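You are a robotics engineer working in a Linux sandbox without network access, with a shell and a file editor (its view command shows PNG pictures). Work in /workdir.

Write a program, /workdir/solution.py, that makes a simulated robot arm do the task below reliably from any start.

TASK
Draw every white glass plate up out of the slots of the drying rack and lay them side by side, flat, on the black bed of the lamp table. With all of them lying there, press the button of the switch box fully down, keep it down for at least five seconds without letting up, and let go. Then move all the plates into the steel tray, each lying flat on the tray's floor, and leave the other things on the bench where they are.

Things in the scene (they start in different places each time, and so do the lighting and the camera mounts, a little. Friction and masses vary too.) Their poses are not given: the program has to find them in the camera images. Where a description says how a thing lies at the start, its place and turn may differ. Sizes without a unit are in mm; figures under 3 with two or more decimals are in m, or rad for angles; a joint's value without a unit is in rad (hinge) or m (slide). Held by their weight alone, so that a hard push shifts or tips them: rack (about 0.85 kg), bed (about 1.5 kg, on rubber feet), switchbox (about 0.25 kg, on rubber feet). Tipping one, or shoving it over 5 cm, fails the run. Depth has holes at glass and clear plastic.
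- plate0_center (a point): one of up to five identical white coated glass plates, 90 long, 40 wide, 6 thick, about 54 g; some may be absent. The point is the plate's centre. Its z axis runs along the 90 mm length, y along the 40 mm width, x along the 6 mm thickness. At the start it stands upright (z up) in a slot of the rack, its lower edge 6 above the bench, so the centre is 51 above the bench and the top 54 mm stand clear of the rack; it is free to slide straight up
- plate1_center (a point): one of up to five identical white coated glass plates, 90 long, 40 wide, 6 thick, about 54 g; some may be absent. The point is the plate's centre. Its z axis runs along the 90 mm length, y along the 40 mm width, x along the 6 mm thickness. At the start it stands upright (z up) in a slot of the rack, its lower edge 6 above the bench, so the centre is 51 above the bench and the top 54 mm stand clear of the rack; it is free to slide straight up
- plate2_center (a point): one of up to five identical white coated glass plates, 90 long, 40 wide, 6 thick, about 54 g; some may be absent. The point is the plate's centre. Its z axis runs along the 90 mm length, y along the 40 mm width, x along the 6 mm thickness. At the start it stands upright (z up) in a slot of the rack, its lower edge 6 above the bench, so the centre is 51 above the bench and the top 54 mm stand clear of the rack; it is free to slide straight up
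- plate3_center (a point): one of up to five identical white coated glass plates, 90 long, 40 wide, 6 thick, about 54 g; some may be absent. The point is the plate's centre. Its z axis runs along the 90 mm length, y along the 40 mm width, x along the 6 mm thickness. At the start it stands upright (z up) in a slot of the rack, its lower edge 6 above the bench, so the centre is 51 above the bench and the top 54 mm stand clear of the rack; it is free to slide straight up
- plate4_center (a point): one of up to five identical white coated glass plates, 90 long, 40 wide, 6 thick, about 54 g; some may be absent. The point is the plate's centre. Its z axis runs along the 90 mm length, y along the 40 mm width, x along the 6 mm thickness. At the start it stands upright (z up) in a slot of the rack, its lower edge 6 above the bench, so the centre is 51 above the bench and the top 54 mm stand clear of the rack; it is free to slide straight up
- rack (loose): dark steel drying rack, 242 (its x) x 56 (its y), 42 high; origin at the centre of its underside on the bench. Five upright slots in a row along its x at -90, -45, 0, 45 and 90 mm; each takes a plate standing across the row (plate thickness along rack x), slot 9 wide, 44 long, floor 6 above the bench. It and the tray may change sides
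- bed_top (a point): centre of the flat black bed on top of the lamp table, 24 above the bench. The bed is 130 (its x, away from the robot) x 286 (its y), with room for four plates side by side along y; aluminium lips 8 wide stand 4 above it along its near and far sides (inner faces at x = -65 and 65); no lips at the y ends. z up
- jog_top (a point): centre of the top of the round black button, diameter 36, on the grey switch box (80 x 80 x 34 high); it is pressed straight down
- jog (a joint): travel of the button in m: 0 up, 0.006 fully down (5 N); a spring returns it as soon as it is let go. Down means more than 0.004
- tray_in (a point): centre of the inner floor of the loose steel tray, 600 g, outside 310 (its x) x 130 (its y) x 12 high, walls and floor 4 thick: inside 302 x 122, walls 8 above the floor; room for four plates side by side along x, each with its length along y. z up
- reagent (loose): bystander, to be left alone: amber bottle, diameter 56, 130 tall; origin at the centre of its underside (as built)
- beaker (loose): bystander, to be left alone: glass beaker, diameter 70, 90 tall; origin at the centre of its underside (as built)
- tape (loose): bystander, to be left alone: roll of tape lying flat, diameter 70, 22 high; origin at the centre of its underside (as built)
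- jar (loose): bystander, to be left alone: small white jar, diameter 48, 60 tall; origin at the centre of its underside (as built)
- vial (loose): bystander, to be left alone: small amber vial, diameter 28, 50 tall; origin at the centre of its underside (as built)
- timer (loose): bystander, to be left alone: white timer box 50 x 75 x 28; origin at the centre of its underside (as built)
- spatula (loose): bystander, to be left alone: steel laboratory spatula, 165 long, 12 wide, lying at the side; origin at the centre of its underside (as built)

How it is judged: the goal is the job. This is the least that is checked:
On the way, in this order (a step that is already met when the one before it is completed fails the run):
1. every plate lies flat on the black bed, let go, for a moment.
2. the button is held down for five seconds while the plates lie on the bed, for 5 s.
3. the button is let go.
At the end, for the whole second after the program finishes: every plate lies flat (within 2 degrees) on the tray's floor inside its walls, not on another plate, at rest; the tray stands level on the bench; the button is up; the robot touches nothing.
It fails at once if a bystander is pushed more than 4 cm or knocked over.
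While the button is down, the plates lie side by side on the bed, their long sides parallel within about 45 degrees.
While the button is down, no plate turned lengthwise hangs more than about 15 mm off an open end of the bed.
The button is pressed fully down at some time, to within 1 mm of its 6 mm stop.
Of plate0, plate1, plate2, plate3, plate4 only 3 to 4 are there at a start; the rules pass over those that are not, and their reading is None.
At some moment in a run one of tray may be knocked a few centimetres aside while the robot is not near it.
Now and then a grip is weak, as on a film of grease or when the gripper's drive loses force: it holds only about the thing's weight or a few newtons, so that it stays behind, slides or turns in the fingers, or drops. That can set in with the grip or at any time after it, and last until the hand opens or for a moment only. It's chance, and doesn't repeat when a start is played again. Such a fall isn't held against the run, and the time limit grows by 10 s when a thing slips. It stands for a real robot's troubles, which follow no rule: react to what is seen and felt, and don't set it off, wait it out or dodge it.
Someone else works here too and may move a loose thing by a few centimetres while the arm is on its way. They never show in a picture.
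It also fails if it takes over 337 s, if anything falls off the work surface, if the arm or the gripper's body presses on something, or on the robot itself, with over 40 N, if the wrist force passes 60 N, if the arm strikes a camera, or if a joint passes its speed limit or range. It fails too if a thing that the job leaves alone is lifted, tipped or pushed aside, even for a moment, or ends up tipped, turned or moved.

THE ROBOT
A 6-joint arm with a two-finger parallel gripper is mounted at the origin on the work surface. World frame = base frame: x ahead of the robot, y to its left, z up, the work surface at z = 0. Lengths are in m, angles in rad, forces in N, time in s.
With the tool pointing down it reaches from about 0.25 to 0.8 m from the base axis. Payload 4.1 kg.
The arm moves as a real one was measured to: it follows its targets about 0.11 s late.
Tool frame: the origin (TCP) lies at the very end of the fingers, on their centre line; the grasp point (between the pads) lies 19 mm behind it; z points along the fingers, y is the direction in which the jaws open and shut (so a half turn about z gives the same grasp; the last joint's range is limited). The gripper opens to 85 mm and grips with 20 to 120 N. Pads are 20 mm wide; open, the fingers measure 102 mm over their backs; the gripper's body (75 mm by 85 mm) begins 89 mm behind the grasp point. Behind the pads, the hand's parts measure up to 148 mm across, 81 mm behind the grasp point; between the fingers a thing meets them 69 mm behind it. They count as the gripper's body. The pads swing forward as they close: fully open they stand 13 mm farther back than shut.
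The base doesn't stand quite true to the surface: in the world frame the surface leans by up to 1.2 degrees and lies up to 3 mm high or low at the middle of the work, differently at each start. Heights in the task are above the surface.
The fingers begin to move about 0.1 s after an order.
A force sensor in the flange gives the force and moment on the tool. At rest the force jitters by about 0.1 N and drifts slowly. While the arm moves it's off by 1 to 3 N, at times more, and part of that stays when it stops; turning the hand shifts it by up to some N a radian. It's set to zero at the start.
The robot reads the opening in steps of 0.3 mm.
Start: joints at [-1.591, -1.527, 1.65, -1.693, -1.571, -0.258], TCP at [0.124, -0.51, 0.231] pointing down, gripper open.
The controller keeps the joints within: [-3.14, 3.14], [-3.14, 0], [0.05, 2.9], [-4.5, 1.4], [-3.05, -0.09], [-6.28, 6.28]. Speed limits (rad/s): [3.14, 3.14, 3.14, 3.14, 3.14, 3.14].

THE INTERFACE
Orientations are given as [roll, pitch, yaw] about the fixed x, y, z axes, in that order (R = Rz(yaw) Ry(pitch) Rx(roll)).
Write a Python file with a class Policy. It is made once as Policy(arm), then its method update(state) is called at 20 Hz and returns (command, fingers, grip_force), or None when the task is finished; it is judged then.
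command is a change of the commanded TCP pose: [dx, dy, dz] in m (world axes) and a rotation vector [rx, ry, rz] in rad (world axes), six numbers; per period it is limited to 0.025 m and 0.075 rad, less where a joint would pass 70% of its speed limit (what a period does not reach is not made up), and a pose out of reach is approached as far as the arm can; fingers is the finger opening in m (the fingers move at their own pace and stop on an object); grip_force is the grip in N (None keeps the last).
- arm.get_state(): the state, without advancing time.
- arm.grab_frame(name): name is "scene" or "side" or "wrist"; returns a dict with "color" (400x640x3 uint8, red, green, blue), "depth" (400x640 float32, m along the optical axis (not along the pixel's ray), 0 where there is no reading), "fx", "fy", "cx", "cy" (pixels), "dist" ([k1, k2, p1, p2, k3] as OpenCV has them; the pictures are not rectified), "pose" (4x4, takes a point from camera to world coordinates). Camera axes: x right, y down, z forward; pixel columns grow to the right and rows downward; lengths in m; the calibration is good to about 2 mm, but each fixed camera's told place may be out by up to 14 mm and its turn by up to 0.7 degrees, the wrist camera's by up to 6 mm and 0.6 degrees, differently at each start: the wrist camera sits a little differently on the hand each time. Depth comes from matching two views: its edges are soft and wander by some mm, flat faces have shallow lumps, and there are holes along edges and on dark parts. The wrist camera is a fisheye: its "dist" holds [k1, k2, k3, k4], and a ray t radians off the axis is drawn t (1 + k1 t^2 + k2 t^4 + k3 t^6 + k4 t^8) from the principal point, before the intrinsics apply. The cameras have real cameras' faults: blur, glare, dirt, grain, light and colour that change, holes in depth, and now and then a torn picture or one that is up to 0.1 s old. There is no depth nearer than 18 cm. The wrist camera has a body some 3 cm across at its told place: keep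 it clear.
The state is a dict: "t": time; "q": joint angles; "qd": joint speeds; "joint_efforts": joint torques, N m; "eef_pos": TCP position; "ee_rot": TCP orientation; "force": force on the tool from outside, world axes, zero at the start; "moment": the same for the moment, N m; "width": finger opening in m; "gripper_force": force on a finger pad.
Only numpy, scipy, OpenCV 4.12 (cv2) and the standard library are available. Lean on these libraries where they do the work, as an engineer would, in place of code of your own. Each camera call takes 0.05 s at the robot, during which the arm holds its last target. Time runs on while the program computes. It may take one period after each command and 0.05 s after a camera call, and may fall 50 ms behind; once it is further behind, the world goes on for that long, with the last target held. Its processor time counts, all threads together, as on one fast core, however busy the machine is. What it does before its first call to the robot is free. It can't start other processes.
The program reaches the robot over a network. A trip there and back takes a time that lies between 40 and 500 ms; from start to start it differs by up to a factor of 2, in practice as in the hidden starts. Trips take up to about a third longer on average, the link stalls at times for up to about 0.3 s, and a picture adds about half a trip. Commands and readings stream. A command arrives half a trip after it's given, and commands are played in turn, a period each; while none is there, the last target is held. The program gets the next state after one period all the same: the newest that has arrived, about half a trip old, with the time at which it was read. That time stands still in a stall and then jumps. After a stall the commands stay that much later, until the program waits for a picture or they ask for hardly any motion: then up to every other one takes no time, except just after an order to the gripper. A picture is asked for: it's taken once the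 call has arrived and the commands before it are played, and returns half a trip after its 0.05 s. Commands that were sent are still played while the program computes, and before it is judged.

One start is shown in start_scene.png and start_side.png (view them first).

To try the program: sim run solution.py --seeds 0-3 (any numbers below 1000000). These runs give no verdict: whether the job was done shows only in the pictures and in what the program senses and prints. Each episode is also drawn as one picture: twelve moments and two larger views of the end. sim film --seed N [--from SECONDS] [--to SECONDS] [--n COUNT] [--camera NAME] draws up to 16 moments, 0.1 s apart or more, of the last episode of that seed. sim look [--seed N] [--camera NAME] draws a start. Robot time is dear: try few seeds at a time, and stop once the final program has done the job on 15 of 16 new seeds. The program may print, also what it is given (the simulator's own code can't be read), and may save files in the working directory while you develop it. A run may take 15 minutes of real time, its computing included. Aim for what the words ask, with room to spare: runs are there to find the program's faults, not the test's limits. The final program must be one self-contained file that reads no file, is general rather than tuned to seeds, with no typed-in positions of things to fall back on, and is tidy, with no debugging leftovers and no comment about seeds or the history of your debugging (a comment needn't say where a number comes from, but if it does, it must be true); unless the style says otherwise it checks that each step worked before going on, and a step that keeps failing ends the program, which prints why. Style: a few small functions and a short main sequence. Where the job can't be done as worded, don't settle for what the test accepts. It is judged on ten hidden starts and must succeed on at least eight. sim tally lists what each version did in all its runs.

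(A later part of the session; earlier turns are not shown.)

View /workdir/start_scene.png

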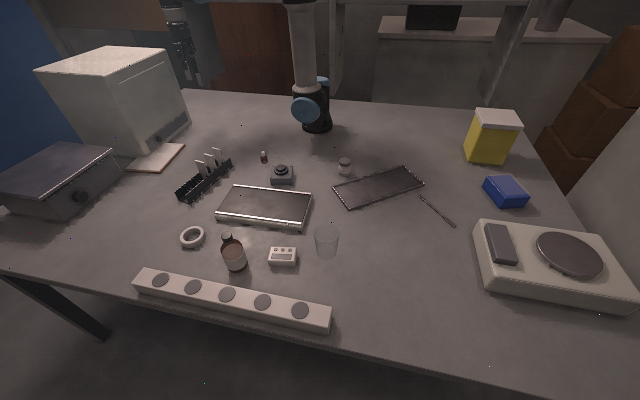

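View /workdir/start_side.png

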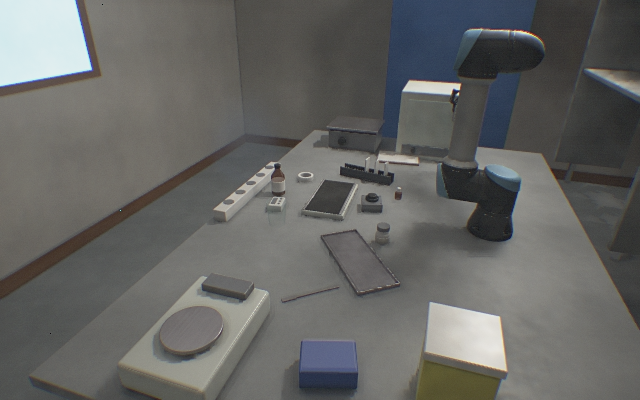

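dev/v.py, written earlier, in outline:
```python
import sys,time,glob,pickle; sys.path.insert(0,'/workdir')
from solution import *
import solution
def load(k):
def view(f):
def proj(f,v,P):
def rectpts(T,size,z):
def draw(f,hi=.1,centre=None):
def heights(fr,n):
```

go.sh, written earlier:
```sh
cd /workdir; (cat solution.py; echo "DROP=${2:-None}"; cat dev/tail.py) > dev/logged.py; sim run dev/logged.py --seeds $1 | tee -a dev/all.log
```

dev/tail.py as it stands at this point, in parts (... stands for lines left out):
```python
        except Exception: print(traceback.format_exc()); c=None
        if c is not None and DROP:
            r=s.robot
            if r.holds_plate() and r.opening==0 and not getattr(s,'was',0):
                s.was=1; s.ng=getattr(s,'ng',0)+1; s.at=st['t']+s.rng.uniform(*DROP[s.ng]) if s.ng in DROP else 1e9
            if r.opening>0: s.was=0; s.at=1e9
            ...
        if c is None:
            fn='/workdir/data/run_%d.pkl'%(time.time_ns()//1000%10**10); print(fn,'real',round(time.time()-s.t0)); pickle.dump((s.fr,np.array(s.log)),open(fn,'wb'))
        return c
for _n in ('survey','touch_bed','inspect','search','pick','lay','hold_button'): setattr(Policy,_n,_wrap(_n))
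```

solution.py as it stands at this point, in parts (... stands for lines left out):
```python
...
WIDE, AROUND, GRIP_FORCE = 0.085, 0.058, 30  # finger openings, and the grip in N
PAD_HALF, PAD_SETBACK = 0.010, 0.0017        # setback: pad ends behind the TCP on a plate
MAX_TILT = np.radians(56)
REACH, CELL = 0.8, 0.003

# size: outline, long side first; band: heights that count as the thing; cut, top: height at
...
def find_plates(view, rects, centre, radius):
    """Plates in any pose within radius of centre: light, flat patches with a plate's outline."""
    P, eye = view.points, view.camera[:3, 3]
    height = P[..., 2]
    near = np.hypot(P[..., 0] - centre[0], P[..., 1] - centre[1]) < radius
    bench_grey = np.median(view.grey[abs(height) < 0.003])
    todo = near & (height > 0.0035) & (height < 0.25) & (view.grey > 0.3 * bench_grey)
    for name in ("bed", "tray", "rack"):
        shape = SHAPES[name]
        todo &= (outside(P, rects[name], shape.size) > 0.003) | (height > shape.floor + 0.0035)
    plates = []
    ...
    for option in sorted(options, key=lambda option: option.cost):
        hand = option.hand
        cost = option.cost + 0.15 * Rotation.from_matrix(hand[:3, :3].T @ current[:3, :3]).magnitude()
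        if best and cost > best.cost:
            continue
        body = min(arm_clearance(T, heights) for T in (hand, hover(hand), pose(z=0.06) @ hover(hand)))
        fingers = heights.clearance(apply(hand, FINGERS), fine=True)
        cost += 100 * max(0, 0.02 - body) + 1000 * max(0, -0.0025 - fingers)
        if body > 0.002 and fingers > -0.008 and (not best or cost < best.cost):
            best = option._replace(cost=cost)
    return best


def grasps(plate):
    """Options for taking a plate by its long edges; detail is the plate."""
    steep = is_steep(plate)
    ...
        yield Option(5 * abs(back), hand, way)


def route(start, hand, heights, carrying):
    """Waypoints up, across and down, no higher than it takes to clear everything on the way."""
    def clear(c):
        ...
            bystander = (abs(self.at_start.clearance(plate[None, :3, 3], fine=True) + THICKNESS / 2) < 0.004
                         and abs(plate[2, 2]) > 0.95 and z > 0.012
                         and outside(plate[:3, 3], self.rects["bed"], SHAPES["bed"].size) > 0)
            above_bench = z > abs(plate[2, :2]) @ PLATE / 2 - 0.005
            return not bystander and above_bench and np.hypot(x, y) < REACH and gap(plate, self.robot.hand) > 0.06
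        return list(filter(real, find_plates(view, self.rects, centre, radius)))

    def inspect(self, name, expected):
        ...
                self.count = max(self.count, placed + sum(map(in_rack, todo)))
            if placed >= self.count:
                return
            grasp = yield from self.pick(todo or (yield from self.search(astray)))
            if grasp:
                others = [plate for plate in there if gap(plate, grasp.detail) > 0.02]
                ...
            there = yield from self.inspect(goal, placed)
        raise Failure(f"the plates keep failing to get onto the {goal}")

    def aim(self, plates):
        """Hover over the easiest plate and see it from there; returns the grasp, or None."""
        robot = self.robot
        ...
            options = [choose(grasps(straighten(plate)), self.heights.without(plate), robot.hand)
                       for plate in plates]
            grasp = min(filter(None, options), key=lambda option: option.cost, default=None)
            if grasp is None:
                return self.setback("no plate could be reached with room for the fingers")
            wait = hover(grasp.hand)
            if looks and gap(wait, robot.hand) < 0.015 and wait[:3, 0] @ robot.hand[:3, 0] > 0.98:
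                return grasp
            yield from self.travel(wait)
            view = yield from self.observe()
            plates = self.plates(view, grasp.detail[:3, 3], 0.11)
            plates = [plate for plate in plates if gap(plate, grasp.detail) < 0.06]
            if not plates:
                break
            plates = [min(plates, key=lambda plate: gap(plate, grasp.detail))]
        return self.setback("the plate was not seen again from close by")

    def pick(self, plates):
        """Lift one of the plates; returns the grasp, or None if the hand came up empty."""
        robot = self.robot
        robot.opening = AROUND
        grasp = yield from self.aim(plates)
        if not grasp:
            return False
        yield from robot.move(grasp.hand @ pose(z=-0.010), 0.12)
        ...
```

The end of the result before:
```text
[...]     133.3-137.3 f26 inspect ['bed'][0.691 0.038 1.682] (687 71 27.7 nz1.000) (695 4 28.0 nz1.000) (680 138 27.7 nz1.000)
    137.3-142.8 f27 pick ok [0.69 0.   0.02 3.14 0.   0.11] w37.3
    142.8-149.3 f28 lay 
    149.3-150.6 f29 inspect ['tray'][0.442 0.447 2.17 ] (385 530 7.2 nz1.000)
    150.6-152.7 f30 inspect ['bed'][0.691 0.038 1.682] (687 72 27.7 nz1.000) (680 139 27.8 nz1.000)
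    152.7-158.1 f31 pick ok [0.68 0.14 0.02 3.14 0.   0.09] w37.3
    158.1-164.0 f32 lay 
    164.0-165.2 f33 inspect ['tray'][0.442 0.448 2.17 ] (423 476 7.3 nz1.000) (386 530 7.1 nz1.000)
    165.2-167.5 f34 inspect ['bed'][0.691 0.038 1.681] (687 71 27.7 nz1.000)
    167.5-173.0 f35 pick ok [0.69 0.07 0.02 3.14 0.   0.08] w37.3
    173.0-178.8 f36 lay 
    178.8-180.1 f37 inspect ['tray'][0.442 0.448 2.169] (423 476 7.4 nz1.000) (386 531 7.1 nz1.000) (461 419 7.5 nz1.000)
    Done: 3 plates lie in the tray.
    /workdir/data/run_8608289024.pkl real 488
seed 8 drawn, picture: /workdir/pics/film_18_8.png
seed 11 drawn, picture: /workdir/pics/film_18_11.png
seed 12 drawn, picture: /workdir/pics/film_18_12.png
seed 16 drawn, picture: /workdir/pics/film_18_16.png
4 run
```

```bash
cd /workdir; python3 dev/v.py 3997 12,21 .06; python3 - <<'E'
import sys; sys.path.insert(0,'/workdir/dev')
from v import *
fr,log=load('3997'); H=heights(fr,21); f=fr[21]
p=straighten(min(find_plates(view(f),f['rects'],(.517,.016),.1),key=lambda p:abs(p[2,3])));H=H.without(p)
for o in grasps(p):
    h=o.hand; print(round(o.cost,2),coordinates(h),np.round([arm_clearance(h,H),arm_clearance(hover(h),H),H.clearance(apply(h,FINGERS),True)],3))
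fr,log=load('5717')
for r in log[(log[:,0]>49)&(log[:,0]<51)][::3]: print(round(r[0],2),np.round([r[3]*1e3,r[11]*1e3],2),r[4:7].round(1),round(r[7]*1000,1),round(r[8],1))
fr,log=load('9024')
for r in log[(log[:,0]>64)&(log[:,0]<66)][::3]: print(round(r[0],2),np.round([r[3]*1e3,r[11]*1e3],2),r[4:7].round(1),round(r[7]*1000,1),round(r[8],1))
E
```

View /workdir/pics/v.png

```text
12 ['move_plates', 'g', 'inspect', 'observe'] [ 0.572 -0.08   0.191  3.142  0.    -0.023]
   plate [518.058  16.734   3.411] [-0.     0.001  1.   ]
   plate [ 650.801 -174.88    28.025] [0.005 0.004 1.   ]
21 ['move_plates', 'g', 'inspect', 'observe'] [ 0.574 -0.081  0.191  3.142  0.    -0.02 ]
   plate [ 652.036 -106.455   27.916] [0.004 0.007 1.   ]
   plate [ 650.856 -175.07    28.1  ] [-0.002  0.003  1.   ]
   plate [518.328  16.14    3.606] [ 0.001 -0.002  1.   ]
0.0 [ 0.518  0.016 -0.     3.142  0.    -1.492] [-0.003  0.087 -0.045]
0.0 [ 0.518  0.016 -0.     3.142  0.     1.649] [-0.003  0.077 -0.045]
0.9 [ 0.52   0.001 -0.     3.142  0.    -1.492] [-0.003  0.077 -0.046]
0.9 [ 0.52   0.001 -0.     3.142  0.     1.649] [-0.003  0.077 -0.046]
1.8 [ 0.521 -0.014 -0.     3.142  0.    -1.492] [-0.003  0.077 -0.046]
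1.8 [ 0.521 -0.014 -0.     3.142  0.     1.649] [-0.003  0.077 -0.046]
1.0 [ 0.518  0.026  0.003  3.142  0.349 -1.492] [-0.009  0.074 -0.036]
1.8 [ 0.518  0.026  0.003  3.142 -0.349  1.649] [-0.009  0.072 -0.036]
1.9 [ 0.519  0.011  0.003  3.142  0.349 -1.492] [-0.008  0.081 -0.046]
2.7 [ 0.519  0.011  0.003  3.142 -0.349  1.649] [-0.008  0.078 -0.046]
2.8 [ 0.52  -0.004  0.003  3.142  0.349 -1.492] [-0.003  0.082 -0.046]
3.6 [ 0.52  -0.004  0.003  3.142 -0.349  1.649] [-0.003  0.088 -0.046]
2.0 [ 0.518  0.025  0.007  3.142  0.698 -1.492] [-0.021  0.085 -0.038]
2.8 [ 0.518  0.025  0.007  3.142 -0.698  1.649] [-0.021  0.069 -0.038]
2.9 [ 0.519  0.01   0.007  3.142  0.698 -1.492] [-0.008  0.085 -0.046]
3.7 [ 0.519  0.01   0.007  3.142 -0.698  1.649] [-0.008  0.069 -0.046]
3.8 [ 0.52  -0.005  0.007  3.142  0.698 -1.492] [ 0.003  0.085 -0.046]
4.6 [ 0.52  -0.005  0.007  3.142 -0.698  1.649] [ 0.003  0.069 -0.046]
0.0 [ 0.518  0.016 -0.     3.142  0.     1.649] [-0.003  0.077 -0.045]
0.0 [ 0.518  0.016 -0.     3.142  0.    -1.492] [-0.003  0.087 -0.045]
0.9 [ 0.517  0.031 -0.     3.142  0.     1.649] [-0.003  0.077 -0.034]
0.9 [ 0.517  0.031 -0.     3.142  0.    -1.492] [-0.003  0.099 -0.034]
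1.8 [ 0.516  0.046 -0.     3.142  0.     1.649] [ 0.007  0.077 -0.032]
1.8 [ 0.516  0.046 -0.     3.142  0.    -1.492] [ 0.007  0.108 -0.032]
1.0 [0.519 0.006 0.003 3.142 0.349 1.649] [ 0.003  0.087 -0.043]
1.8 [ 0.519  0.006  0.003  3.142 -0.349 -1.492] [ 0.003  0.1   -0.043]
1.9 [0.518 0.021 0.003 3.142 0.349 1.649] [ 0.013  0.097 -0.038]
2.7 [ 0.518  0.021  0.003  3.142 -0.349 -1.492] [ 0.013  0.108 -0.038]
2.8 [0.517 0.036 0.003 3.142 0.349 1.649] [ 0.025  0.111 -0.028]
3.6 [ 0.517  0.036  0.003  3.142 -0.349 -1.492] [ 0.025  0.114 -0.028]
2.0 [0.519 0.007 0.007 3.142 0.698 1.649] [ 0.012  0.071 -0.042]
2.8 [ 0.519  0.007  0.007  3.142 -0.698 -1.492] [ 0.012  0.097 -0.042]
2.9 [0.518 0.022 0.007 3.142 0.698 1.649] [ 0.015  0.058 -0.033]
3.7 [ 0.518  0.022  0.007  3.142 -0.698 -1.492] [ 0.015  0.097 -0.033]
3.8 [0.517 0.037 0.007 3.142 0.698 1.649] [ 0.005  0.069 -0.022]
4.6 [ 0.517  0.037  0.007  3.142 -0.698 -1.492] [ 0.026 -1.    -0.022]
49.03 [58.85 57.89] [-1.9  5.4 -2.4] 58.1 0.0
49.18 [57.97 57.89] [-2.5  5.5 -3.1] 58.1 0.0
49.33 [57.88 57.89] [-2.4  5.5 -2.5] 58.1 0.0
49.48 [57.88 57.89] [-3.7  7.8 -2. ] 40.9 0.3
49.63 [58.22 57.89] [-2.5  5.8 -0.4] 36.8 32.6
49.78 [57.92 61.85] [-2.1  6.1 -2.1] 39.6 3.1
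49.93 [59.19 72.22] [-2.3  5.4 -3.7] 39.6 3.1
50.08 [66.29 86.74] [-1.6  5.1 -4.9] 39.6 3.7
50.23 [ 78.73 103.15] [-2.3  6.  -3.9] 39.6 4.1
50.38 [ 94.29 119.18] [-1.7  5.9 -2.8] 39.1 2.4
50.53 [110.71 132.58] [-1.6  5.8 -3.2] 5.1 0.0
50.68 [125.66 141.06] [-2.   5.9 -3.7] 0.0 0.0
50.83 [136.92 142.88] [-1.6  5.5 -2.7] 0.0 0.0
50.98 [142.28 142.88] [-2.3  5.7 -3.9] 0.0 0.0
64.02 [9.09 6.33] [-3.9  4.9  0.2] 58.1 0.0
64.17 [7.3  5.33] [-4.3  4.7  0. ] 58.1 0.0
64.32 [5.68 5.33] [-3.5  4.9 -0.3] 58.1 0.0
64.47 [5.35 5.33] [-3.6  4.9  0.6] 58.1 0.0
64.62 [5.34 5.33] [-3.4  5.1  0.5] 48.3 0.0
64.77 [5.77 5.33] [-3.6  5.   4.7] 37.3 31.2
64.92 [5.73 7.15] [-3.   4.6  4. ] 37.3 31.2
65.07 [ 5.75 15.63] [-3.4  5.3 -0.1] 39.8 2.1
65.22 [10.76 29.03] [-4.2  4.9 -0.7] 32.6 0.0
65.37 [21.67 45.06] [-4.   5.   0.2] 0.5 0.0
65.52 [36.42 61.47] [-3.6  4.6 -0.3] 0.0 0.0
65.67 [52.76 75.99] [-3.9  4.9 -0.4] 0.0 0.0
65.82 [68.43 86.36] [-2.8  4.7 -0.5] 0.0 0.0
65.97 [81.16 90.32] [-2.9  4.1 -0.1] 0.0 0.0
```

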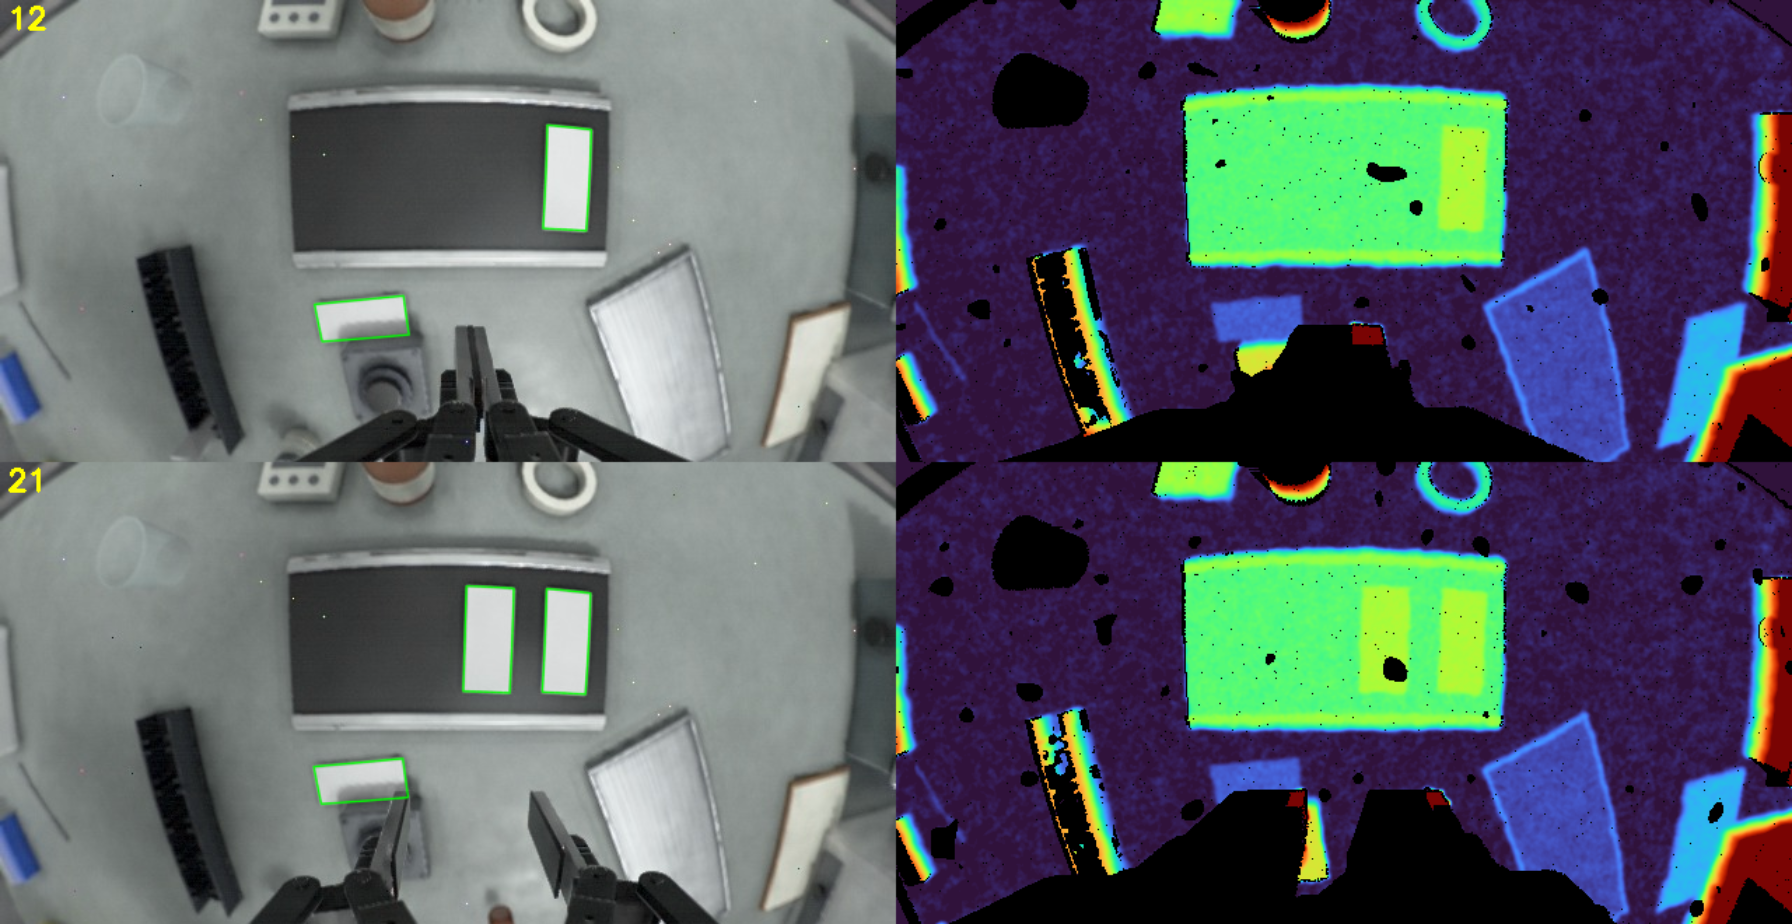

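```bash
cd /workdir; python3 - <<'E'
s=open('solution.py').read()
def rep(a,b):
    global s
    assert s.count(a)==1,(s.count(a),a); s=s.replace(a,b)
rep("REACH, CELL = 0.8, 0.003","REACH, CELL = 0.88, 0.003")
rep('''    height = P[..., 2]
    near = np.hypot(P[..., 0] - centre[0], P[..., 1] - centre[1]) < radius
    bench_grey = np.median(view.grey[abs(height) < 0.003])
''','''    near = np.hypot(P[..., 0] - centre[0], P[..., 1] - centre[1]) < radius
    bare = abs(P[..., 2]) < 0.003
    bench_grey = np.median(view.grey[bare])
    height = P[..., 2] - np.median(np.r_[0, P[bare & near, 2]]).clip(None, 0)   # in case depth reads low
''')
rep('''        if best and cost > best.cost:
            continue
        body = min(arm_clearance(T, heights) for T in (hand, hover(hand), pose(z=0.06) @ hover(hand)))
        fingers = heights.clearance(apply(hand, FINGERS), fine=True)
        cost += 100 * max(0, 0.02 - body) + 1000 * max(0, -0.0025 - fingers)
        if body > 0.002 and fingers > -0.008 and (not best or cost < best.cost):
''','''        fingers = heights.clearance(apply(hand, FINGERS), fine=True)
        if fingers < -0.006 or best and cost > best.cost:
            continue
        body = min(arm_clearance(hand, heights), arm_clearance(hover(hand), heights))
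        cramped = kinematics(pose(z=0.06) @ hover(hand)) is None
        cost += 100 * max(0, 0.02 - body) + 1000 * max(0, -0.0025 - fingers) + 2 * cramped
        if body > 0.002 and (not best or cost < best.cost):
''')
rep('''def route(''','''def drags(plate, heights):
    """Hand poses from which to which a fingertip can drag a hemmed-in plate to where it can be grasped."""
    underside = apply(plate, lattice(np.linspace(-0.04, 0.04, 17), np.linspace(-0.015, 0.015, 7), (-0.003,)))
    for distance, angle in product((0.02, 0.035, 0.055), heading(plate) + np.arange(8) * np.pi / 4):
        shift = distance * np.array([np.cos(angle), np.sin(angle), 0])
        free = all(heights.clearance(underside + u * shift, fine=True) > -0.003 for u in (0.3, 0.6, 1, 1.15))
        if not free or not choose(grasps(pose(*shift) @ plate), heights, plate):
            continue
        for turn in np.arange(4) * np.pi / 2:
            start = pose(*plate[:3, 3] + [0, 0, THICKNESS / 2], np.pi, 0, heading(plate) + turn)
            if min(arm_clearance(T, heights) for T in (start, pose(*shift) @ start, hover(start))) > 0.004:
                yield start, pose(*shift) @ start


def route(''')
rep('''            above_bench = z > abs(plate[2, :2]) @ PLATE / 2 - 0.005
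            return not bystander and above_bench and np.hypot(x, y) < REACH and gap(plate, self.robot.hand) > 0.06
''','''            floor = max(SHAPES[name].floor * (outside(plate[:3, 3], self.rects[name], SHAPES[name].size) < 0)
                        for name in ("bed", "tray"))
            sunk = z < floor or z < abs(plate[2, :2]) @ PLATE / 2 - 0.005
            return not bystander and not sunk and np.hypot(x, y) < REACH and gap(plate, self.robot.hand) > 0.06
''')
rep('''            if grasp is None:
                return self.setback("no plate could be reached with room for the fingers")
''','''            if grasp is None:
                yield from self.drag_clear(plates)
                return self.setback("no plate had room for the fingers")
''')
rep('''    def pick(self, plates):''','''    def drag_clear(self, plates):
        """Press on a plate that lies too close to something, and draw it away."""
        robot = self.robot
        for plate in (plate for plate in plates if abs(plate[2, 2]) > 0.9):
            for start, end in drags(straighten(plate), self.heights.without(plate)):
                robot.opening = 0.0
                yield from self.travel(pose(z=0.07) @ start)
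                yield from robot.move(pose(z=0.006) @ start, 0.1)
                if (yield from robot.feel(pose(z=-0.005) @ start, 0.0012, 3.0)):
                    depth = pose(z=robot.hand[2, 3] - start[2, 3] - 0.0003)
                    yield from robot.move(depth @ start)
                    yield from robot.move(depth @ end, 0.025)
                yield from robot.move(pose(z=0.07) @ robot.hand, 0.1)
                self.heights = self.heights.without(plate)
                return

    def pick(self, plates):''')
rep('''        grasp = yield from self.aim(plates)
''','''        grasp = yield from self.aim(plates, wanted)
''')
rep("def pick(self, plates):","def pick(self, plates, wanted):")
rep("def aim(self, plates):","def aim(self, plates, wanted):")
rep("if gap(plate, grasp.detail) < 0.06]","if wanted(plate) and gap(plate, grasp.detail) < 0.06]")
rep("(yield from self.search(astray)))","(yield from self.search(astray)), astray)")
open('solution.py','w').write(s)

s=open('dev/tail.py').read()
s=s.replace("if r.holds_plate() and r.opening==0 and not","if r.holds_plate() and st['gripper_force']>15 and r.opening==0 and not")
s=s.replace("'hold_button')","'hold_button','drag_clear')")
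s+='''
if globals().get('FORCE_DRAG'):
    _aim=Policy.aim
    def aim(self,plates,wanted):
        p=plates[0]; key=int(p[2,3]>.015); done=self.__dict__.setdefault('dragged',set())
        if abs(p[2,2])>.9 and key not in done:
            done.add(key); print('FORCED DRAG of',p[:3,3], [ (e-s)[:3,3] for s,e in [next(drags(straighten(p),self.heights.without(p)),(p,p))]]); yield from self.drag_clear([p]); return False
        return (yield from _aim(self,plates,wanted))
    Policy.aim=aim
'''
open('dev/tail.py','w').write(s)
E
OMP_NUM_THREADS=1 python3 - <<'E'
import sys; sys.path.insert(0,'/workdir/dev')
from v import *
fr,log=load('3997'); H=heights(fr,21); f=fr[21]
p=straighten(min(find_plates(view(f),f['rects'],(.517,.016),.1),key=lambda p:abs(p[2,3])));t=time.time()
s,e=next(drags(p,H.without(p))); print(coordinates(s),coordinates(e),time.time()-t)
for k in ('3997','5717','2072','9024'):
    fr,log=load(k); views=[]
    for f in fr[:4]:
        v=View(f,pixel_rays(f)).place(fr[4]['bench'],fr[4]['mount']); views.append(v)
    pts=np.concatenate([v.points[v.solid] for v in views]); o={}
    for n in SHAPES: o[n]=find_fixture(n,pts); pts[outside(pts,o[n],SHAPES[n].size)<.005,2]=0
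    print(o)
E
bash dev/go.sh 11,12,13,15 "{2:(1.8,3.2),6:(1.8,3.2)};FORCE_DRAG=1" | grep -v -e "in hand" -e "^    lay" -e push
```

```text
[0.518 0.016 0.007 3.142 0.    0.078] [0.534 0.003 0.007 3.142 0.    0.078] 0.12422537803649902
{'bed': array([ 0.653, -0.076,  1.54 ]), 'tray': array([ 0.428, -0.366,  0.49 ]), 'box': array([ 0.458, -0.011,  1.61 ]), 'rack': array([0.478, 0.224, 0.07 ])}
{'bed': array([ 0.637, -0.076,  1.54 ]), 'tray': array([ 0.597, -0.351,  2.73 ]), 'box': array([0.482, 0.009, 1.54 ]), 'rack': array([0.452, 0.414, 0.63 ])}
{'bed': array([0.675, 0.053, 1.61 ]), 'tray': array([0.555, 0.443, 0.35 ]), 'box': array([0.505, 0.158, 0.28 ]), 'rack': array([ 0.545, -0.252,  0.07 ])}
{'bed': array([0.669, 0.041, 1.68 ]), 'tray': array([0.439, 0.451, 2.17 ]), 'box': array([0.454, 0.151, 0.42 ]), 'rack': array([ 0.454, -0.234,  3.08 ])}
seed 11: ran (202.16 s, 4.56 s of it while the program computed)
  peaks (forces smoothed over 0.04 s; joint_speed as a share of its limit): {'wrist_N': 20.21, 'joint_speed': 0.54}; upsets: ['tray knocked at 30.3 s']
  printed:
      0.0-  9.2 f3 survey {'bed': [0.651, -0.076, 1.54], 'tray': [0.426, -0.371, 0.49], 'box': [0.456, -0.011, 0.14], 'rack': [0.476, 0.219, 0.07]}
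      9.2- 15.3 f4 touch_bed [-0.8 -2.6 -5.3]
     15.3- 19.8 f5 inspect ['rack'][0.468 0.219 0.07 ] (522 229 50.6 nz0.029) (478 223 51.2 nz-0.003) (387 215 50.6 nz0.007)
     19.8- 25.5 f6 pick ok [ 0.48  0.22  0.06  3.14  0.79 -3.07] w36.5
     25.5- 34.5 f7 lay 
     34.5- 36.6 f8 inspect ['bed'][ 0.653 -0.073  1.551] (650 -176 28.0 nz1.000)
     36.6- 41.4 f9 inspect ['rack'][0.479 0.223 0.07 ] (523 225 50.7 nz0.001) (387 215 51.1 nz0.005)
     41.4- 47.0 f10 pick ok [ 0.52  0.22  0.06  3.14  0.79 -3.06] w36.5
    INJECT 48.6 [ 0.55  0.1   0.14  3.14  0.19 -1.88]
    At 52 s the plate was dropped on the way; trying again.
     47.0- 51.9 f11 lay 
     51.9- 54.0 f12 inspect ['bed'][ 0.653 -0.073  1.551] (651 -176 27.9 nz1.000) (557 94 3.6 nz1.000)
     54.0- 58.8 f13 inspect ['rack'][0.475 0.222 0.07 ] (555 92 4.1 nz1.000) (387 215 51.7 nz0.002)
    FORCED DRAG of [0.5552 0.0922 0.0041] [array([-0.0083, -0.0182,  0.    ])]
     58.8- 65.2 f13 drag_clear 
     58.8- 65.2 f13 pick FAILED
     65.2- 67.1 f14 inspect ['bed'][ 0.653 -0.073  1.551] (650 -175 28.8 nz1.000) (549 77 3.7 nz1.000)
     67.1- 69.6 f15 inspect ['rack'][0.477 0.221 0.07 ] (387 215 51.0 nz0.004) (547 75 3.7 nz1.000)
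     69.6- 78.2 f16 pick ok [0.39 0.22 0.06 3.14 0.79 0.08] w36.8
     78.2- 85.3 f17 lay 
     85.3- 87.6 f18 inspect ['bed'][ 0.653 -0.073  1.55 ] (652 -107 28.0 nz1.000) (548 76 3.5 nz1.000) (650 -175 28.1 nz1.000)
     87.6- 92.5 f19 inspect ['rack'][0.477 0.221 0.07 ] (548 75 3.8 nz1.000)
    At 99 s the plate slipped while it was lifted; trying again.
     92.5- 98.7 f20 pick FAILED
     98.7-100.7 f21 inspect ['bed'][ 0.653 -0.073  1.551] (652 -107 28.5 nz1.000) (650 -175 28.8 nz1.000) (548 77 3.5 nz1.000)
    100.7-103.2 f22 inspect ['rack'][0.468 0.22  0.07 ] (546 75 3.6 nz1.000)
    103.2-110.7 f24 pick ok [ 0.56  0.1   0.    3.14  0.   -1.98] w37.3
    110.7-116.3 f25 lay 
    116.3-117.5 f26 inspect ['bed'][ 0.653 -0.073  1.551] (653 -38 28.4 nz1.000) (652 -107 28.5 nz1.000) (650 -175 28.8 nz1.000)
    117.5-120.0 f27 inspect ['rack'][0.46  0.219 0.07 ] 
    button True 0.04923182428196863
    120.0-134.5 f28 hold_button 
    134.5-136.3 f29 inspect ['bed'][ 0.653 -0.073  1.551] (651 -107 28.6 nz1.000) (653 -38 28.4 nz1.000) (650 -175 28.9 nz1.000)
    FORCED DRAG of [ 0.6515 -0.1068  0.0286] [array([ 0.02 , -0.001,  0.   ])]
    136.3-145.0 f29 drag_clear 
    136.3-145.0 f29 pick FAILED
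    145.0-146.9 f30 inspect ['tray'][ 0.417 -0.333  0.463] 
    146.9-148.8 f31 inspect ['bed'][ 0.653 -0.073  1.551] (653 -39 28.0 nz1.000) (672 -108 27.9 nz1.000) (650 -175 28.1 nz1.000)
    148.8-154.3 f32 pick ok [ 0.65 -0.04  0.02  3.14  0.   -0.02] w37.3
    INJECT 155.8 [ 0.36 -0.32  0.12  3.14  0.   -0.97]
    At 157 s the plate was dropped on the way; trying again.
    154.3-157.2 f33 lay 
    157.2-158.5 f34 inspect ['tray'][ 0.417 -0.334  0.463] (325 -349 11.2 nz0.995)
    158.5-164.4 f35 pick ok [ 0.33 -0.35  0.01  3.14  0.11 -1.09] w37.3
    164.4-169.6 f36 lay 
    169.6-171.0 f37 inspect ['tray'][ 0.417 -0.334  0.463] (508 -289 6.7 nz1.000)
    171.0-172.9 f38 inspect ['bed'][ 0.653 -0.074  1.552] (672 -109 28.0 nz1.000) (650 -176 28.0 nz1.000)
    172.9-178.4 f39 pick ok [ 0.68 -0.11  0.02  3.14  0.   -0.05] w37.3
    178.4-184.6 f40 lay 
    184.6-185.9 f41 inspect ['tray'][ 0.417 -0.334  0.463] (508 -288 6.6 nz1.000) (326 -379 6.4 nz1.000)
    185.9-187.8 f42 inspect ['bed'][ 0.653 -0.073  1.55 ] (651 -176 28.1 nz1.000)
    187.8-193.5 f43 pick ok [ 0.65 -0.17  0.02  3.14  0.   -0.05] w37.3
    193.5-199.4 f44 lay 
    199.4-200.7 f45 inspect ['tray'][ 0.417 -0.334  0.461] (387 -349 6.6 nz1.000) (508 -288 6.6 nz1.000) (326 -379 6.4 nz1.000)
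    Done: 3 plates lie in the tray.
    /workdir/data/run_100471475.pkl real 457
seed 12: ran (333.36 s, 6.58 s of it while the program computed)
  peaks (forces smoothed over 0.04 s; joint_speed as a share of its limit): {'wrist_N': 17.29, 'joint_speed': 0.57}; upsets: ['tray knocked at 11.3 s']
  printed:
      0.0-  9.4 f3 survey {'bed': [0.678, 0.056, 1.61], 'tray': [0.558, 0.446, 0.35], 'box': [0.503, 0.156, 1.82], 'rack': [0.548, -0.254, 0.07]}
      9.4- 17.8 f4 touch_bed [-0.2  1.6  5.6]
     17.8- 22.0 f5 inspect ['rack'][ 0.545 -0.248  0.07 ] (589 -244 47.6 nz0.022) (545 -251 49.1 nz0.004) (634 -241 48.1 nz0.019) (455 -254 48.4 nz0.014)
    At 28 s the plate slipped while it was lifted; trying again.
     22.0- 27.9 f6 pick FAILED
     27.9- 32.2 f7 inspect ['bed'][0.676 0.054 1.63 ] 
     32.2- 36.6 f8 inspect ['rack'][ 0.541 -0.252  0.07 ] (589 -245 48.2 nz0.016) (545 -250 48.3 nz0.004) (633 -241 47.7 nz0.043) (454 -256 48.6 nz0.011)
     36.6- 42.5 f9 pick ok [ 0.45 -0.26  0.06  3.14  0.79 -3.09] w36.8
    INJECT 42.9 [ 0.46 -0.25  0.15  3.14  0.75 -3.02]
    At 48 s the plate was dropped on the way; trying again.
     42.5- 47.7 f10 lay 
     47.7- 49.9 f11 inspect ['bed'][0.675 0.054 1.629] 
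     49.9- 54.3 f12 inspect ['rack'][ 0.543 -0.251  0.07 ] (589 -244 48.2 nz0.022) (545 -250 48.4 nz0.003) (633 -241 47.7 nz0.039) (551 -359 0.7 nz1.000)
    At 65 s the plate slipped while it was lifted; trying again.
     54.3- 65.2 f13 pick FAILED
     65.2- 68.1 f14 inspect ['bed'][0.676 0.054 1.63 ] 
     68.1- 72.3 f15 inspect ['rack'][ 0.544 -0.25   0.07 ] (589 -244 48.8 nz0.026) (545 -251 48.8 nz0.006) (634 -241 47.9 nz0.015) (550 -358 1.0 nz1.000)
     72.3- 83.0 f16 pick ok [ 0.55 -0.36 -0.    3.14  0.    1.97] w37.3
     83.0- 90.0 f17 lay 
     90.0- 94.1 f18 inspect ['bed'][0.676 0.054 1.63 ] (669 153 27.0 nz1.000)
     94.1- 98.3 f19 inspect ['rack'][ 0.546 -0.249  0.07 ] (545 -252 48.2 nz0.009) (633 -241 48.4 nz0.048) (589 -249 48.8 nz0.026)
     98.3-104.0 f20 pick ok [ 0.54 -0.25  0.06  3.14  0.79 -3.09] w36.8
    104.0-113.3 f21 lay 
    113.3-115.7 f22 inspect ['bed'][0.676 0.054 1.629] (672 88 27.1 nz1.000) (669 153 26.9 nz1.000)
    115.7-120.0 f23 inspect ['rack'][ 0.548 -0.248  0.07 ] (634 -241 49.8 nz0.034) (589 -247 48.2 nz0.016)
    120.0-125.7 f24 pick ok [ 0.59 -0.25  0.06  3.14  0.79 -3.09] w36.8
    INJECT 126.3 [ 0.59 -0.24  0.19  3.14  0.77 -3.05]
    At 131 s the plate was dropped on the way; trying again.
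    125.7-131.2 f25 lay 
    131.2-133.4 f26 inspect ['bed'][0.675 0.054 1.629] (672 88 27.2 nz1.000) (669 153 26.9 nz1.000)
    133.4-137.8 f27 inspect ['rack'][ 0.565 -0.247  0.07 ] (634 -243 47.5 nz0.020) (660 -414 0.4 nz1.000)
    137.8-148.2 f28 pick ok [ 0.66 -0.42 -0.    3.14  0.    1.72] w37.3
    148.2-155.3 f29 lay 
    155.3-159.5 f30 inspect ['bed'][0.676 0.054 1.63 ] (677 19 27.2 nz1.000) (672 88 27.1 nz1.000) (669 154 27.0 nz1.000)
    159.5-163.9 f31 inspect ['rack'][ 0.527 -0.251  0.07 ] (634 -244 48.5 nz0.011)
    163.9-169.5 f32 pick ok [ 0.63 -0.24  0.06  3.14  0.79 -3.08] w36.8
    169.5-178.0 f33 lay 
    178.0-180.2 f34 inspect ['bed'][0.675 0.054 1.63 ] (677 19 27.3 nz1.000) (672 88 27.1 nz1.000) (681 -47 27.2 nz1.000) (669 154 26.9 nz1.000)
    180.2-184.7 f35 inspect ['rack'][ 0.533 -0.25   0.07 ] 
    button True 0.04923968288486346
    184.7-200.0 f36 hold_button 
    200.0-204.3 f37 inspect ['bed'][0.676 0.054 1.63 ] (672 88 27.1 nz1.000) (678 18 27.2 nz1.000) (681 -47 27.1 nz1.000) (669 154 27.0 nz1.000)
    FORCED DRAG of [0.672  0.0881 0.0271] [array([0.0137, 0.0146, 0.    ])]
    204.3-209.7 f37 drag_clear 
    204.3-209.7 f37 pick FAILED
    209.7-211.9 f38 inspect ['tray'][0.575 0.473 0.325] 
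    211.9-214.3 f39 inspect ['bed'][0.676 0.054 1.63 ] (677 19 27.1 nz1.000) (670 154 26.9 nz1.000) (680 -47 27.2 nz1.000)
    214.3-220.0 f40 pick ok [0.68 0.02 0.02 3.14 0.   0.06] w37.3
    220.0-226.7 f41 lay 
    226.7-230.9 f42 inspect ['tray'][0.576 0.473 0.327] (672 505 7.4 nz1.000)
    230.9-233.7 f43 inspect ['bed'][0.675 0.054 1.629] (686 102 27.2 nz1.000) (681 -47 27.1 nz1.000) (669 153 27.0 nz1.000)
    233.7-239.3 f44 pick ok [ 0.68 -0.05  0.02  3.14  0.    0.02] w37.3
    239.3-245.9 f45 lay 
    245.9-250.1 f46 inspect ['tray'][0.576 0.473 0.328] (607 484 7.2 nz1.000) (672 505 7.3 nz1.000)
    250.1-252.9 f47 inspect ['bed'][0.676 0.054 1.631] (669 153 26.8 nz1.000)
    WIDTH 0.058082 True
    At 258 s the fingers did not close on the plate's edges; trying again.
    252.9-258.4 f49 pick FAILED
    258.4-261.2 f50 inspect ['tray'][0.576 0.473 0.327] (607 484 7.1 nz1.000) (672 505 7.5 nz1.000)
    261.2-263.9 f51 inspect ['bed'][0.675 0.054 1.63 ] (669 154 26.9 nz1.000)
    WIDTH 0.058082 True
    At 268 s the fingers did not close on the plate's edges; trying again.
    263.9-268.4 f52 pick FAILED
    268.4-271.1 f53 inspect ['tray'][0.575 0.473 0.327] (607 484 7.1 nz1.000) (672 506 7.3 nz1.000)
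    271.1-274.0 f54 inspect ['bed'][0.676 0.054 1.63 ] (669 154 26.4 nz1.000)
    WIDTH 0.058082 True
    At 278 s the fingers did not close on the plate's edges; trying again.
    274.0-278.3 f55 pick FAILED
    278.3-281.0 f56 inspect ['tray'][0.575 0.473 0.329] (607 484 7.2 nz1.000) (672 505 7.4 nz1.000)
    281.0-283.8 f57 inspect ['bed'][0.676 0.054 1.629] (686 102 27.1 nz1.000) (670 153 27.0 nz1.000)
    WIDTH 0.058082 True
    At 288 s the fingers did not close on the plate's edges; trying again.
    283.8-288.2 f58 pick FAILED
    288.2-291.0 f59 inspect ['tray'][0.575 0.473 0.327] (607 484 7.1 nz1.000) (672 505 7.3 nz1.000)
    291.0-293.7 f60 inspect ['bed'][0.675 0.054 1.629] (686 102 27.1 nz1.000) (669 154 26.9 nz1.000)
    WIDTH 0.058082 True
    At 298 s the fingers did not close on the plate's edges; trying again.
    293.7-298.0 f61 pick FAILED
    298.0-300.8 f62 inspect ['tray'][0.576 0.473 0.326] (607 484 7.1 nz1.000) (671 505 7.4 nz1.000)
    300.8-303.6 f63 inspect ['bed'][0.676 0.054 1.631] (686 102 27.1 nz1.000) (669 154 26.9 nz1.000)
    WIDTH 0.058082 True
    At 308 s the fingers did not close on the plate's edges; trying again.
    303.6-308.1 f64 pick FAILED
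    308.1-310.8 f65 inspect ['tray'][0.576 0.473 0.328] (607 484 7.1 nz1.000) (672 506 7.3 nz1.000)
    310.8-313.6 f66 inspect ['bed'][0.675 0.054 1.63 ] (686 102 27.0 nz1.000) (670 153 26.9 nz1.000)
    WIDTH 0.058082 True
    At 318 s the fingers did not close on the plate's edges; trying again.
    313.6-318.1 f67 pick FAILED
    318.1-320.9 f68 inspect ['tray'][0.576 0.473 0.327] (607 484 7.2 nz1.000) (672 505 7.4 nz1.000)
    320.9-323.7 f69 inspect ['bed'][0.676 0.054 1.631] (670 154 26.8 nz1.000)
    WIDTH 0.058082 True
    At 329 s the fingers did not close on the plate's edges; trying again.
    323.7-329.2 f71 pick FAILED
    329.2-331.9 f72 inspect ['tray'][0.575 0.473 0.329] (607 484 7.1 nz1.000) (672 505 7.4 nz1.000)
    Stopped at 332 s: the plates keep failing to get onto the tray
    /workdir/data/run_408287886.pkl real 765
seed 13: ran (209.34 s, 4.02 s of it while the program computed)
  peaks (forces smoothed over 0.04 s; joint_speed as a share of its limit): {'wrist_N': 21.14, 'joint_speed': 0.51}; upsets: ['bed was moved 32 mm at 11.1 s', 'tray knocked at 56.9 s']
  printed:
      0.0-  9.4 f3 survey {'bed': [0.642, 0.113, 1.47], 'tray': [0.492, 0.413, 1.4], 'box': [0.447, -0.032, 2.31], 'rack': [0.462, -0.212, 0.35]}
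      9.4- 17.1 f4 touch_bed [-2.7 -1.   4.1]
     17.1- 19.4 f5 inspect ['rack'][ 0.467 -0.203  0.35 ] (421 -220 49.6 nz-0.001) (378 -236 48.9 nz0.010)
     19.4- 25.5 f6 pick ok [ 0.38 -0.24  0.06  3.14  0.79 -2.79] w37.0
     25.5- 36.5 f7 lay 
     36.5- 38.6 f8 inspect ['bed'][0.623 0.09  1.461] (633 191 27.1 nz1.000)
     38.6- 42.5 f9 inspect ['rack'][ 0.463 -0.205  0.35 ] (462 -204 49.3 nz-0.003) (420 -220 49.5 nz0.005)
     42.5- 48.2 f10 pick ok [ 0.42 -0.22  0.06  3.14  0.79 -2.79] w36.8
    INJECT 48.7 [ 0.42 -0.22  0.19  3.14  0.78 -2.77]
    At 53 s the plate was dropped on the way; trying again.
     48.2- 53.3 f11 lay 
     53.3- 55.6 f12 inspect ['bed'][0.623 0.09  1.46 ] (633 191 27.0 nz1.000)
     55.6- 57.4 f13 inspect ['rack'][ 0.461 -0.207  0.35 ] (463 -206 50.3 nz0.002) (472 -411 3.8 nz1.000)
     57.4- 63.8 f14 pick ok [ 0.47 -0.41 -0.    3.14  0.    0.94] w37.3
     63.8- 71.0 f15 lay 
     71.0- 72.3 f16 inspect ['bed'][0.623 0.09  1.46 ] (626 123 27.2 nz1.000) (632 191 27.2 nz1.000)
     72.3- 74.1 f17 inspect ['rack'][ 0.469 -0.204  0.35 ] (463 -206 50.2 nz-0.006)
     74.1- 79.8 f18 pick ok [ 0.47 -0.2   0.06  3.14  0.79  0.35] w37.0
     79.8- 87.4 f19 lay 
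     87.4- 89.8 f20 inspect ['bed'][0.623 0.09  1.458] (626 123 27.2 nz1.000) (617 57 27.3 nz1.000) (632 192 27.0 nz1.000)
     89.8- 93.9 f21 inspect ['rack'][ 0.46  -0.206  0.35 ] 
    button True 0.04889557951839526
     93.9-109.1 f22 hold_button 
    109.1-110.7 f23 inspect ['bed'][0.623 0.09  1.459] (619 58 27.5 nz1.000) (627 124 27.4 nz1.000) (634 192 27.0 nz1.000)
    FORCED DRAG of [0.6187 0.0585 0.0275] [array([0.016, 0.012, 0.   ])]
    110.7-119.4 f23 drag_clear 
    110.7-119.4 f23 pick FAILED
    119.4-121.5 f24 inspect ['tray'][0.504 0.373 1.435] (632 194 29.7 nz0.999)
    121.5-123.5 f25 inspect ['bed'][0.623 0.09  1.46 ] (627 123 27.3 nz1.000) (633 191 27.0 nz1.000)
    123.5-129.2 f26 pick ok [ 0.63  0.19  0.02  3.14  0.   -0.14] w37.3
    129.2-134.9 f27 lay 
    134.9-136.2 f28 inspect ['tray'][0.505 0.374 1.435] (518 473 7.2 nz1.000)
    136.2-138.0 f29 inspect ['bed'][0.623 0.09  1.459] (627 123 27.3 nz1.000)
    WIDTH 0.058082 True
    At 142 s the fingers did not close on the plate's edges; trying again.
    138.0-142.3 f30 pick FAILED
    142.3-144.0 f31 inspect ['tray'][0.504 0.374 1.436] (517 473 7.0 nz1.000)
    144.0-145.8 f32 inspect ['bed'][0.623 0.09  1.46 ] (626 123 27.2 nz1.000)
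    WIDTH 0.058082 True
    At 150 s the fingers did not close on the plate's edges; trying again.
    145.8-150.1 f33 pick FAILED
    150.1-151.9 f34 inspect ['tray'][0.504 0.374 1.434] (518 473 7.0 nz1.000)
    151.9-153.6 f35 inspect ['bed'][0.623 0.09  1.459] (627 122 27.2 nz1.000)
    WIDTH 0.058082 True
    At 158 s the fingers did not close on the plate's edges; trying again.
    153.6-157.9 f36 pick FAILED
    157.9-159.7 f37 inspect ['tray'][0.504 0.374 1.434] (517 473 7.0 nz1.000)
    159.7-161.4 f38 inspect ['bed'][0.623 0.09  1.461] (627 123 27.2 nz1.000)
    WIDTH 0.058082 True
    At 166 s the fingers did not close on the plate's edges; trying again.
    161.4-165.7 f39 pick FAILED
    165.7-167.5 f40 inspect ['tray'][0.504 0.374 1.434] (517 474 7.1 nz1.000)
    167.5-169.3 f41 inspect ['bed'][0.623 0.09  1.46 ] (626 123 27.3 nz1.000)
    WIDTH 0.058082 True
    At 175 s the fingers did not close on the plate's edges; trying again.
    169.3-174.7 f43 pick FAILED
    174.7-176.5 f44 inspect ['tray'][0.504 0.374 1.436] (518 473 6.9 nz1.000)
    176.5-178.2 f45 inspect ['bed'][0.623 0.09  1.46 ] (627 123 27.2 nz1.000) (635 69 27.4 nz1.000)
    WIDTH 0.058082 True
    At 183 s the fingers did not close on the plate's edges; trying again.
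    178.2-182.6 f46 pick FAILED
    182.6-184.5 f47 inspect ['tray'][0.504 0.374 1.435] (518 473 7.0 nz1.000)
    184.5-186.3 f48 inspect ['bed'][0.623 0.09  1.458] (627 123 27.1 nz1.000)
    WIDTH 0.058082 True
    At 191 s the fingers did not close on the plate's edges; trying again.
    186.3-190.7 f49 pick FAILED
    190.7-192.5 f50 inspect ['tray'][0.504 0.374 1.435] (517 473 7.1 nz1.000)
    192.5-194.3 f51 inspect ['bed'][0.623 0.09  1.46 ] (627 122 27.2 nz1.000)
    WIDTH 0.058082 True
    At 198 s the fingers did not close on the plate's edges; trying again.
    194.3-198.4 f52 pick FAILED
    198.4-200.2 f53 inspect ['tray'][0.504 0.374 1.436] (517 473 7.2 nz1.000)
    200.2-201.9 f54 inspect ['bed'][0.622 0.09  1.459] (627 123 27.2 nz1.000)
    WIDTH 0.058082 True
    At 206 s the fingers did not close on the plate's edges; trying again.
    201.9-206.2 f55 pick FAILED
    206.2-207.9 f56 inspect ['tray'][0.504 0.374 1.436] (518 473 7.3 nz1.000)
    Stopped at 208 s: the plates keep failing to get onto the tray
    /workdir/data/run_157125667.pkl real 514
seed 15: ran (187.57 s, 3.04 s of it while the program computed)
  peaks (forces smoothed over 0.04 s; joint_speed as a share of its limit): {'wrist_N': 22.09, 'joint_speed': 0.58}; upsets: ['tray knocked at 31.7 s']
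  printed:
      0.0-  9.5 f3 survey {'bed': [0.649, -0.022, 1.54], 'tray': [0.454, -0.332, 3.08], 'box': [0.424, 0.018, 1.54], 'rack': [0.594, 0.238, 2.8]}
      9.5- 17.9 f4 touch_bed [4.3 1.7 5.2]
     17.9- 21.8 f5 inspect ['rack'][0.598 0.229 2.8  ] (640 213 51.3 nz0.011) (556 246 50.8 nz0.004) (516 264 51.1 nz0.001)
     21.8- 27.8 f6 pick ok [0.51 0.26 0.06 3.14 0.79 2.77] w38.8
     27.8- 36.9 f7 lay 
     36.9- 39.4 f8 inspect ['bed'][ 0.647 -0.023  1.535] (634 -124 26.8 nz1.000)
     39.4- 43.4 f9 inspect ['rack'][0.596 0.231 2.8  ] (640 213 50.9 nz0.004) (556 245 51.5 nz0.002)
     43.4- 49.3 f10 pick ok [0.55 0.25 0.06 3.14 0.79 2.77] w36.8
    INJECT 50.8 [0.57 0.12 0.14 3.14 0.16 1.61]
    At 54 s the plate was dropped on the way; trying again.
     49.3- 54.0 f11 lay 
     54.0- 56.3 f12 inspect ['bed'][ 0.647 -0.023  1.537] (634 -124 26.9 nz1.000) (516 113 2.6 nz1.000)
     56.3- 60.4 f13 inspect ['rack'][0.594 0.231 2.8  ] (640 213 51.8 nz0.004) (516 114 4.3 nz1.000)
     60.4- 67.2 f14 pick ok [ 0.52  0.11 -0.    3.14  0.   -2.24] w37.5
     67.2- 73.2 f15 lay 
     73.2- 74.5 f16 inspect ['bed'][ 0.648 -0.025  1.534] (647 -59 27.5 nz1.000) (635 -123 27.5 nz1.000)
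     74.5- 76.4 f17 inspect ['rack'][0.596 0.231 2.8  ] (640 214 51.4 nz0.007)
     76.4- 82.1 f18 pick ok [0.64 0.21 0.06 3.14 0.79 2.78] w37.0
     82.1- 90.4 f19 lay 
     90.4- 92.9 f20 inspect ['bed'][ 0.647 -0.023  1.536] (646 -59 27.1 nz1.000) (642 12 26.8 nz1.000) (634 -124 26.8 nz1.000)
     92.9- 97.0 f21 inspect ['rack'][0.594 0.232 2.8  ] 
    button True 0.04907560813120067
     97.0-112.4 f22 hold_button 
    112.4-114.2 f23 inspect ['bed'][ 0.648 -0.025  1.535] (643 12 27.3 nz1.000) (647 -59 27.4 nz1.000) (636 -123 27.5 nz1.000)
    FORCED DRAG of [0.6427 0.0118 0.0273] [array([-0.015 , -0.0132,  0.    ])]
    114.2-119.9 f23 drag_clear 
    114.2-119.9 f23 pick FAILED
    119.9-122.3 f24 inspect ['tray'][ 0.386 -0.345  3.038] 
    122.3-124.8 f25 inspect ['bed'][ 0.647 -0.023  1.535] (647 -59 27.0 nz1.000) (628 -0 26.9 nz1.000) (634 -124 26.8 nz1.000)
    124.8-130.7 f26 pick ok [ 0.62  0.    0.02  3.14  0.   -0.05] w37.5
    130.7-138.0 f27 lay 
    138.0-139.4 f28 inspect ['tray'][ 0.388 -0.344  3.048] (285 -332 5.7 nz1.000)
    139.4-142.0 f29 inspect ['bed'][ 0.647 -0.023  1.535] (646 -59 27.0 nz1.000) (635 -124 26.8 nz1.000)
    142.0-147.8 f30 pick ok [ 0.65 -0.06  0.02  3.14  0.   -0.03] w37.3
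    INJECT 148.6 [ 0.59 -0.12  0.12  3.14  0.    0.26]
    At 151 s the plate was dropped on the way; trying again.
    147.8-151.1 f31 lay 
    151.1-152.3 f32 inspect ['tray'][ 0.385 -0.345  3.038] (286 -331 5.8 nz1.000)
    152.3-155.0 f33 inspect ['bed'][ 0.647 -0.023  1.535] (634 -124 26.8 nz1.000) (493 -144 2.7 nz1.000)
    155.0-161.0 f34 pick ok [ 0.49 -0.14 -0.    3.14  0.   -0.03] w37.5
    161.0-168.0 f35 lay 
    168.0-169.3 f36 inspect ['tray'][ 0.385 -0.344  3.05 ] (351 -341 5.7 nz1.000) (285 -332 5.8 nz1.000)
    169.3-171.9 f37 inspect ['bed'][ 0.647 -0.023  1.535] (634 -124 26.9 nz1.000)
    171.9-177.6 f38 pick ok [ 0.63 -0.12  0.02  3.14  0.   -0.07] w37.5
    177.6-184.7 f39 lay 
    184.7-186.1 f40 inspect ['tray'][ 0.385 -0.343  3.045] (351 -340 5.6 nz1.000) (422 -349 5.2 nz1.000) (285 -332 5.8 nz1.000)
    Done: 3 plates lie in the tray.
    /workdir/data/run_81168224.pkl real 438
seed 11 drawn, picture: /workdir/pics/film_22_11.png
seed 12 drawn, picture: /workdir/pics/film_22_12.png
seed 13 drawn, picture: /workdir/pics/film_22_13.png
seed 15 drawn, picture: /workdir/pics/film_22_15.png
4 run
```

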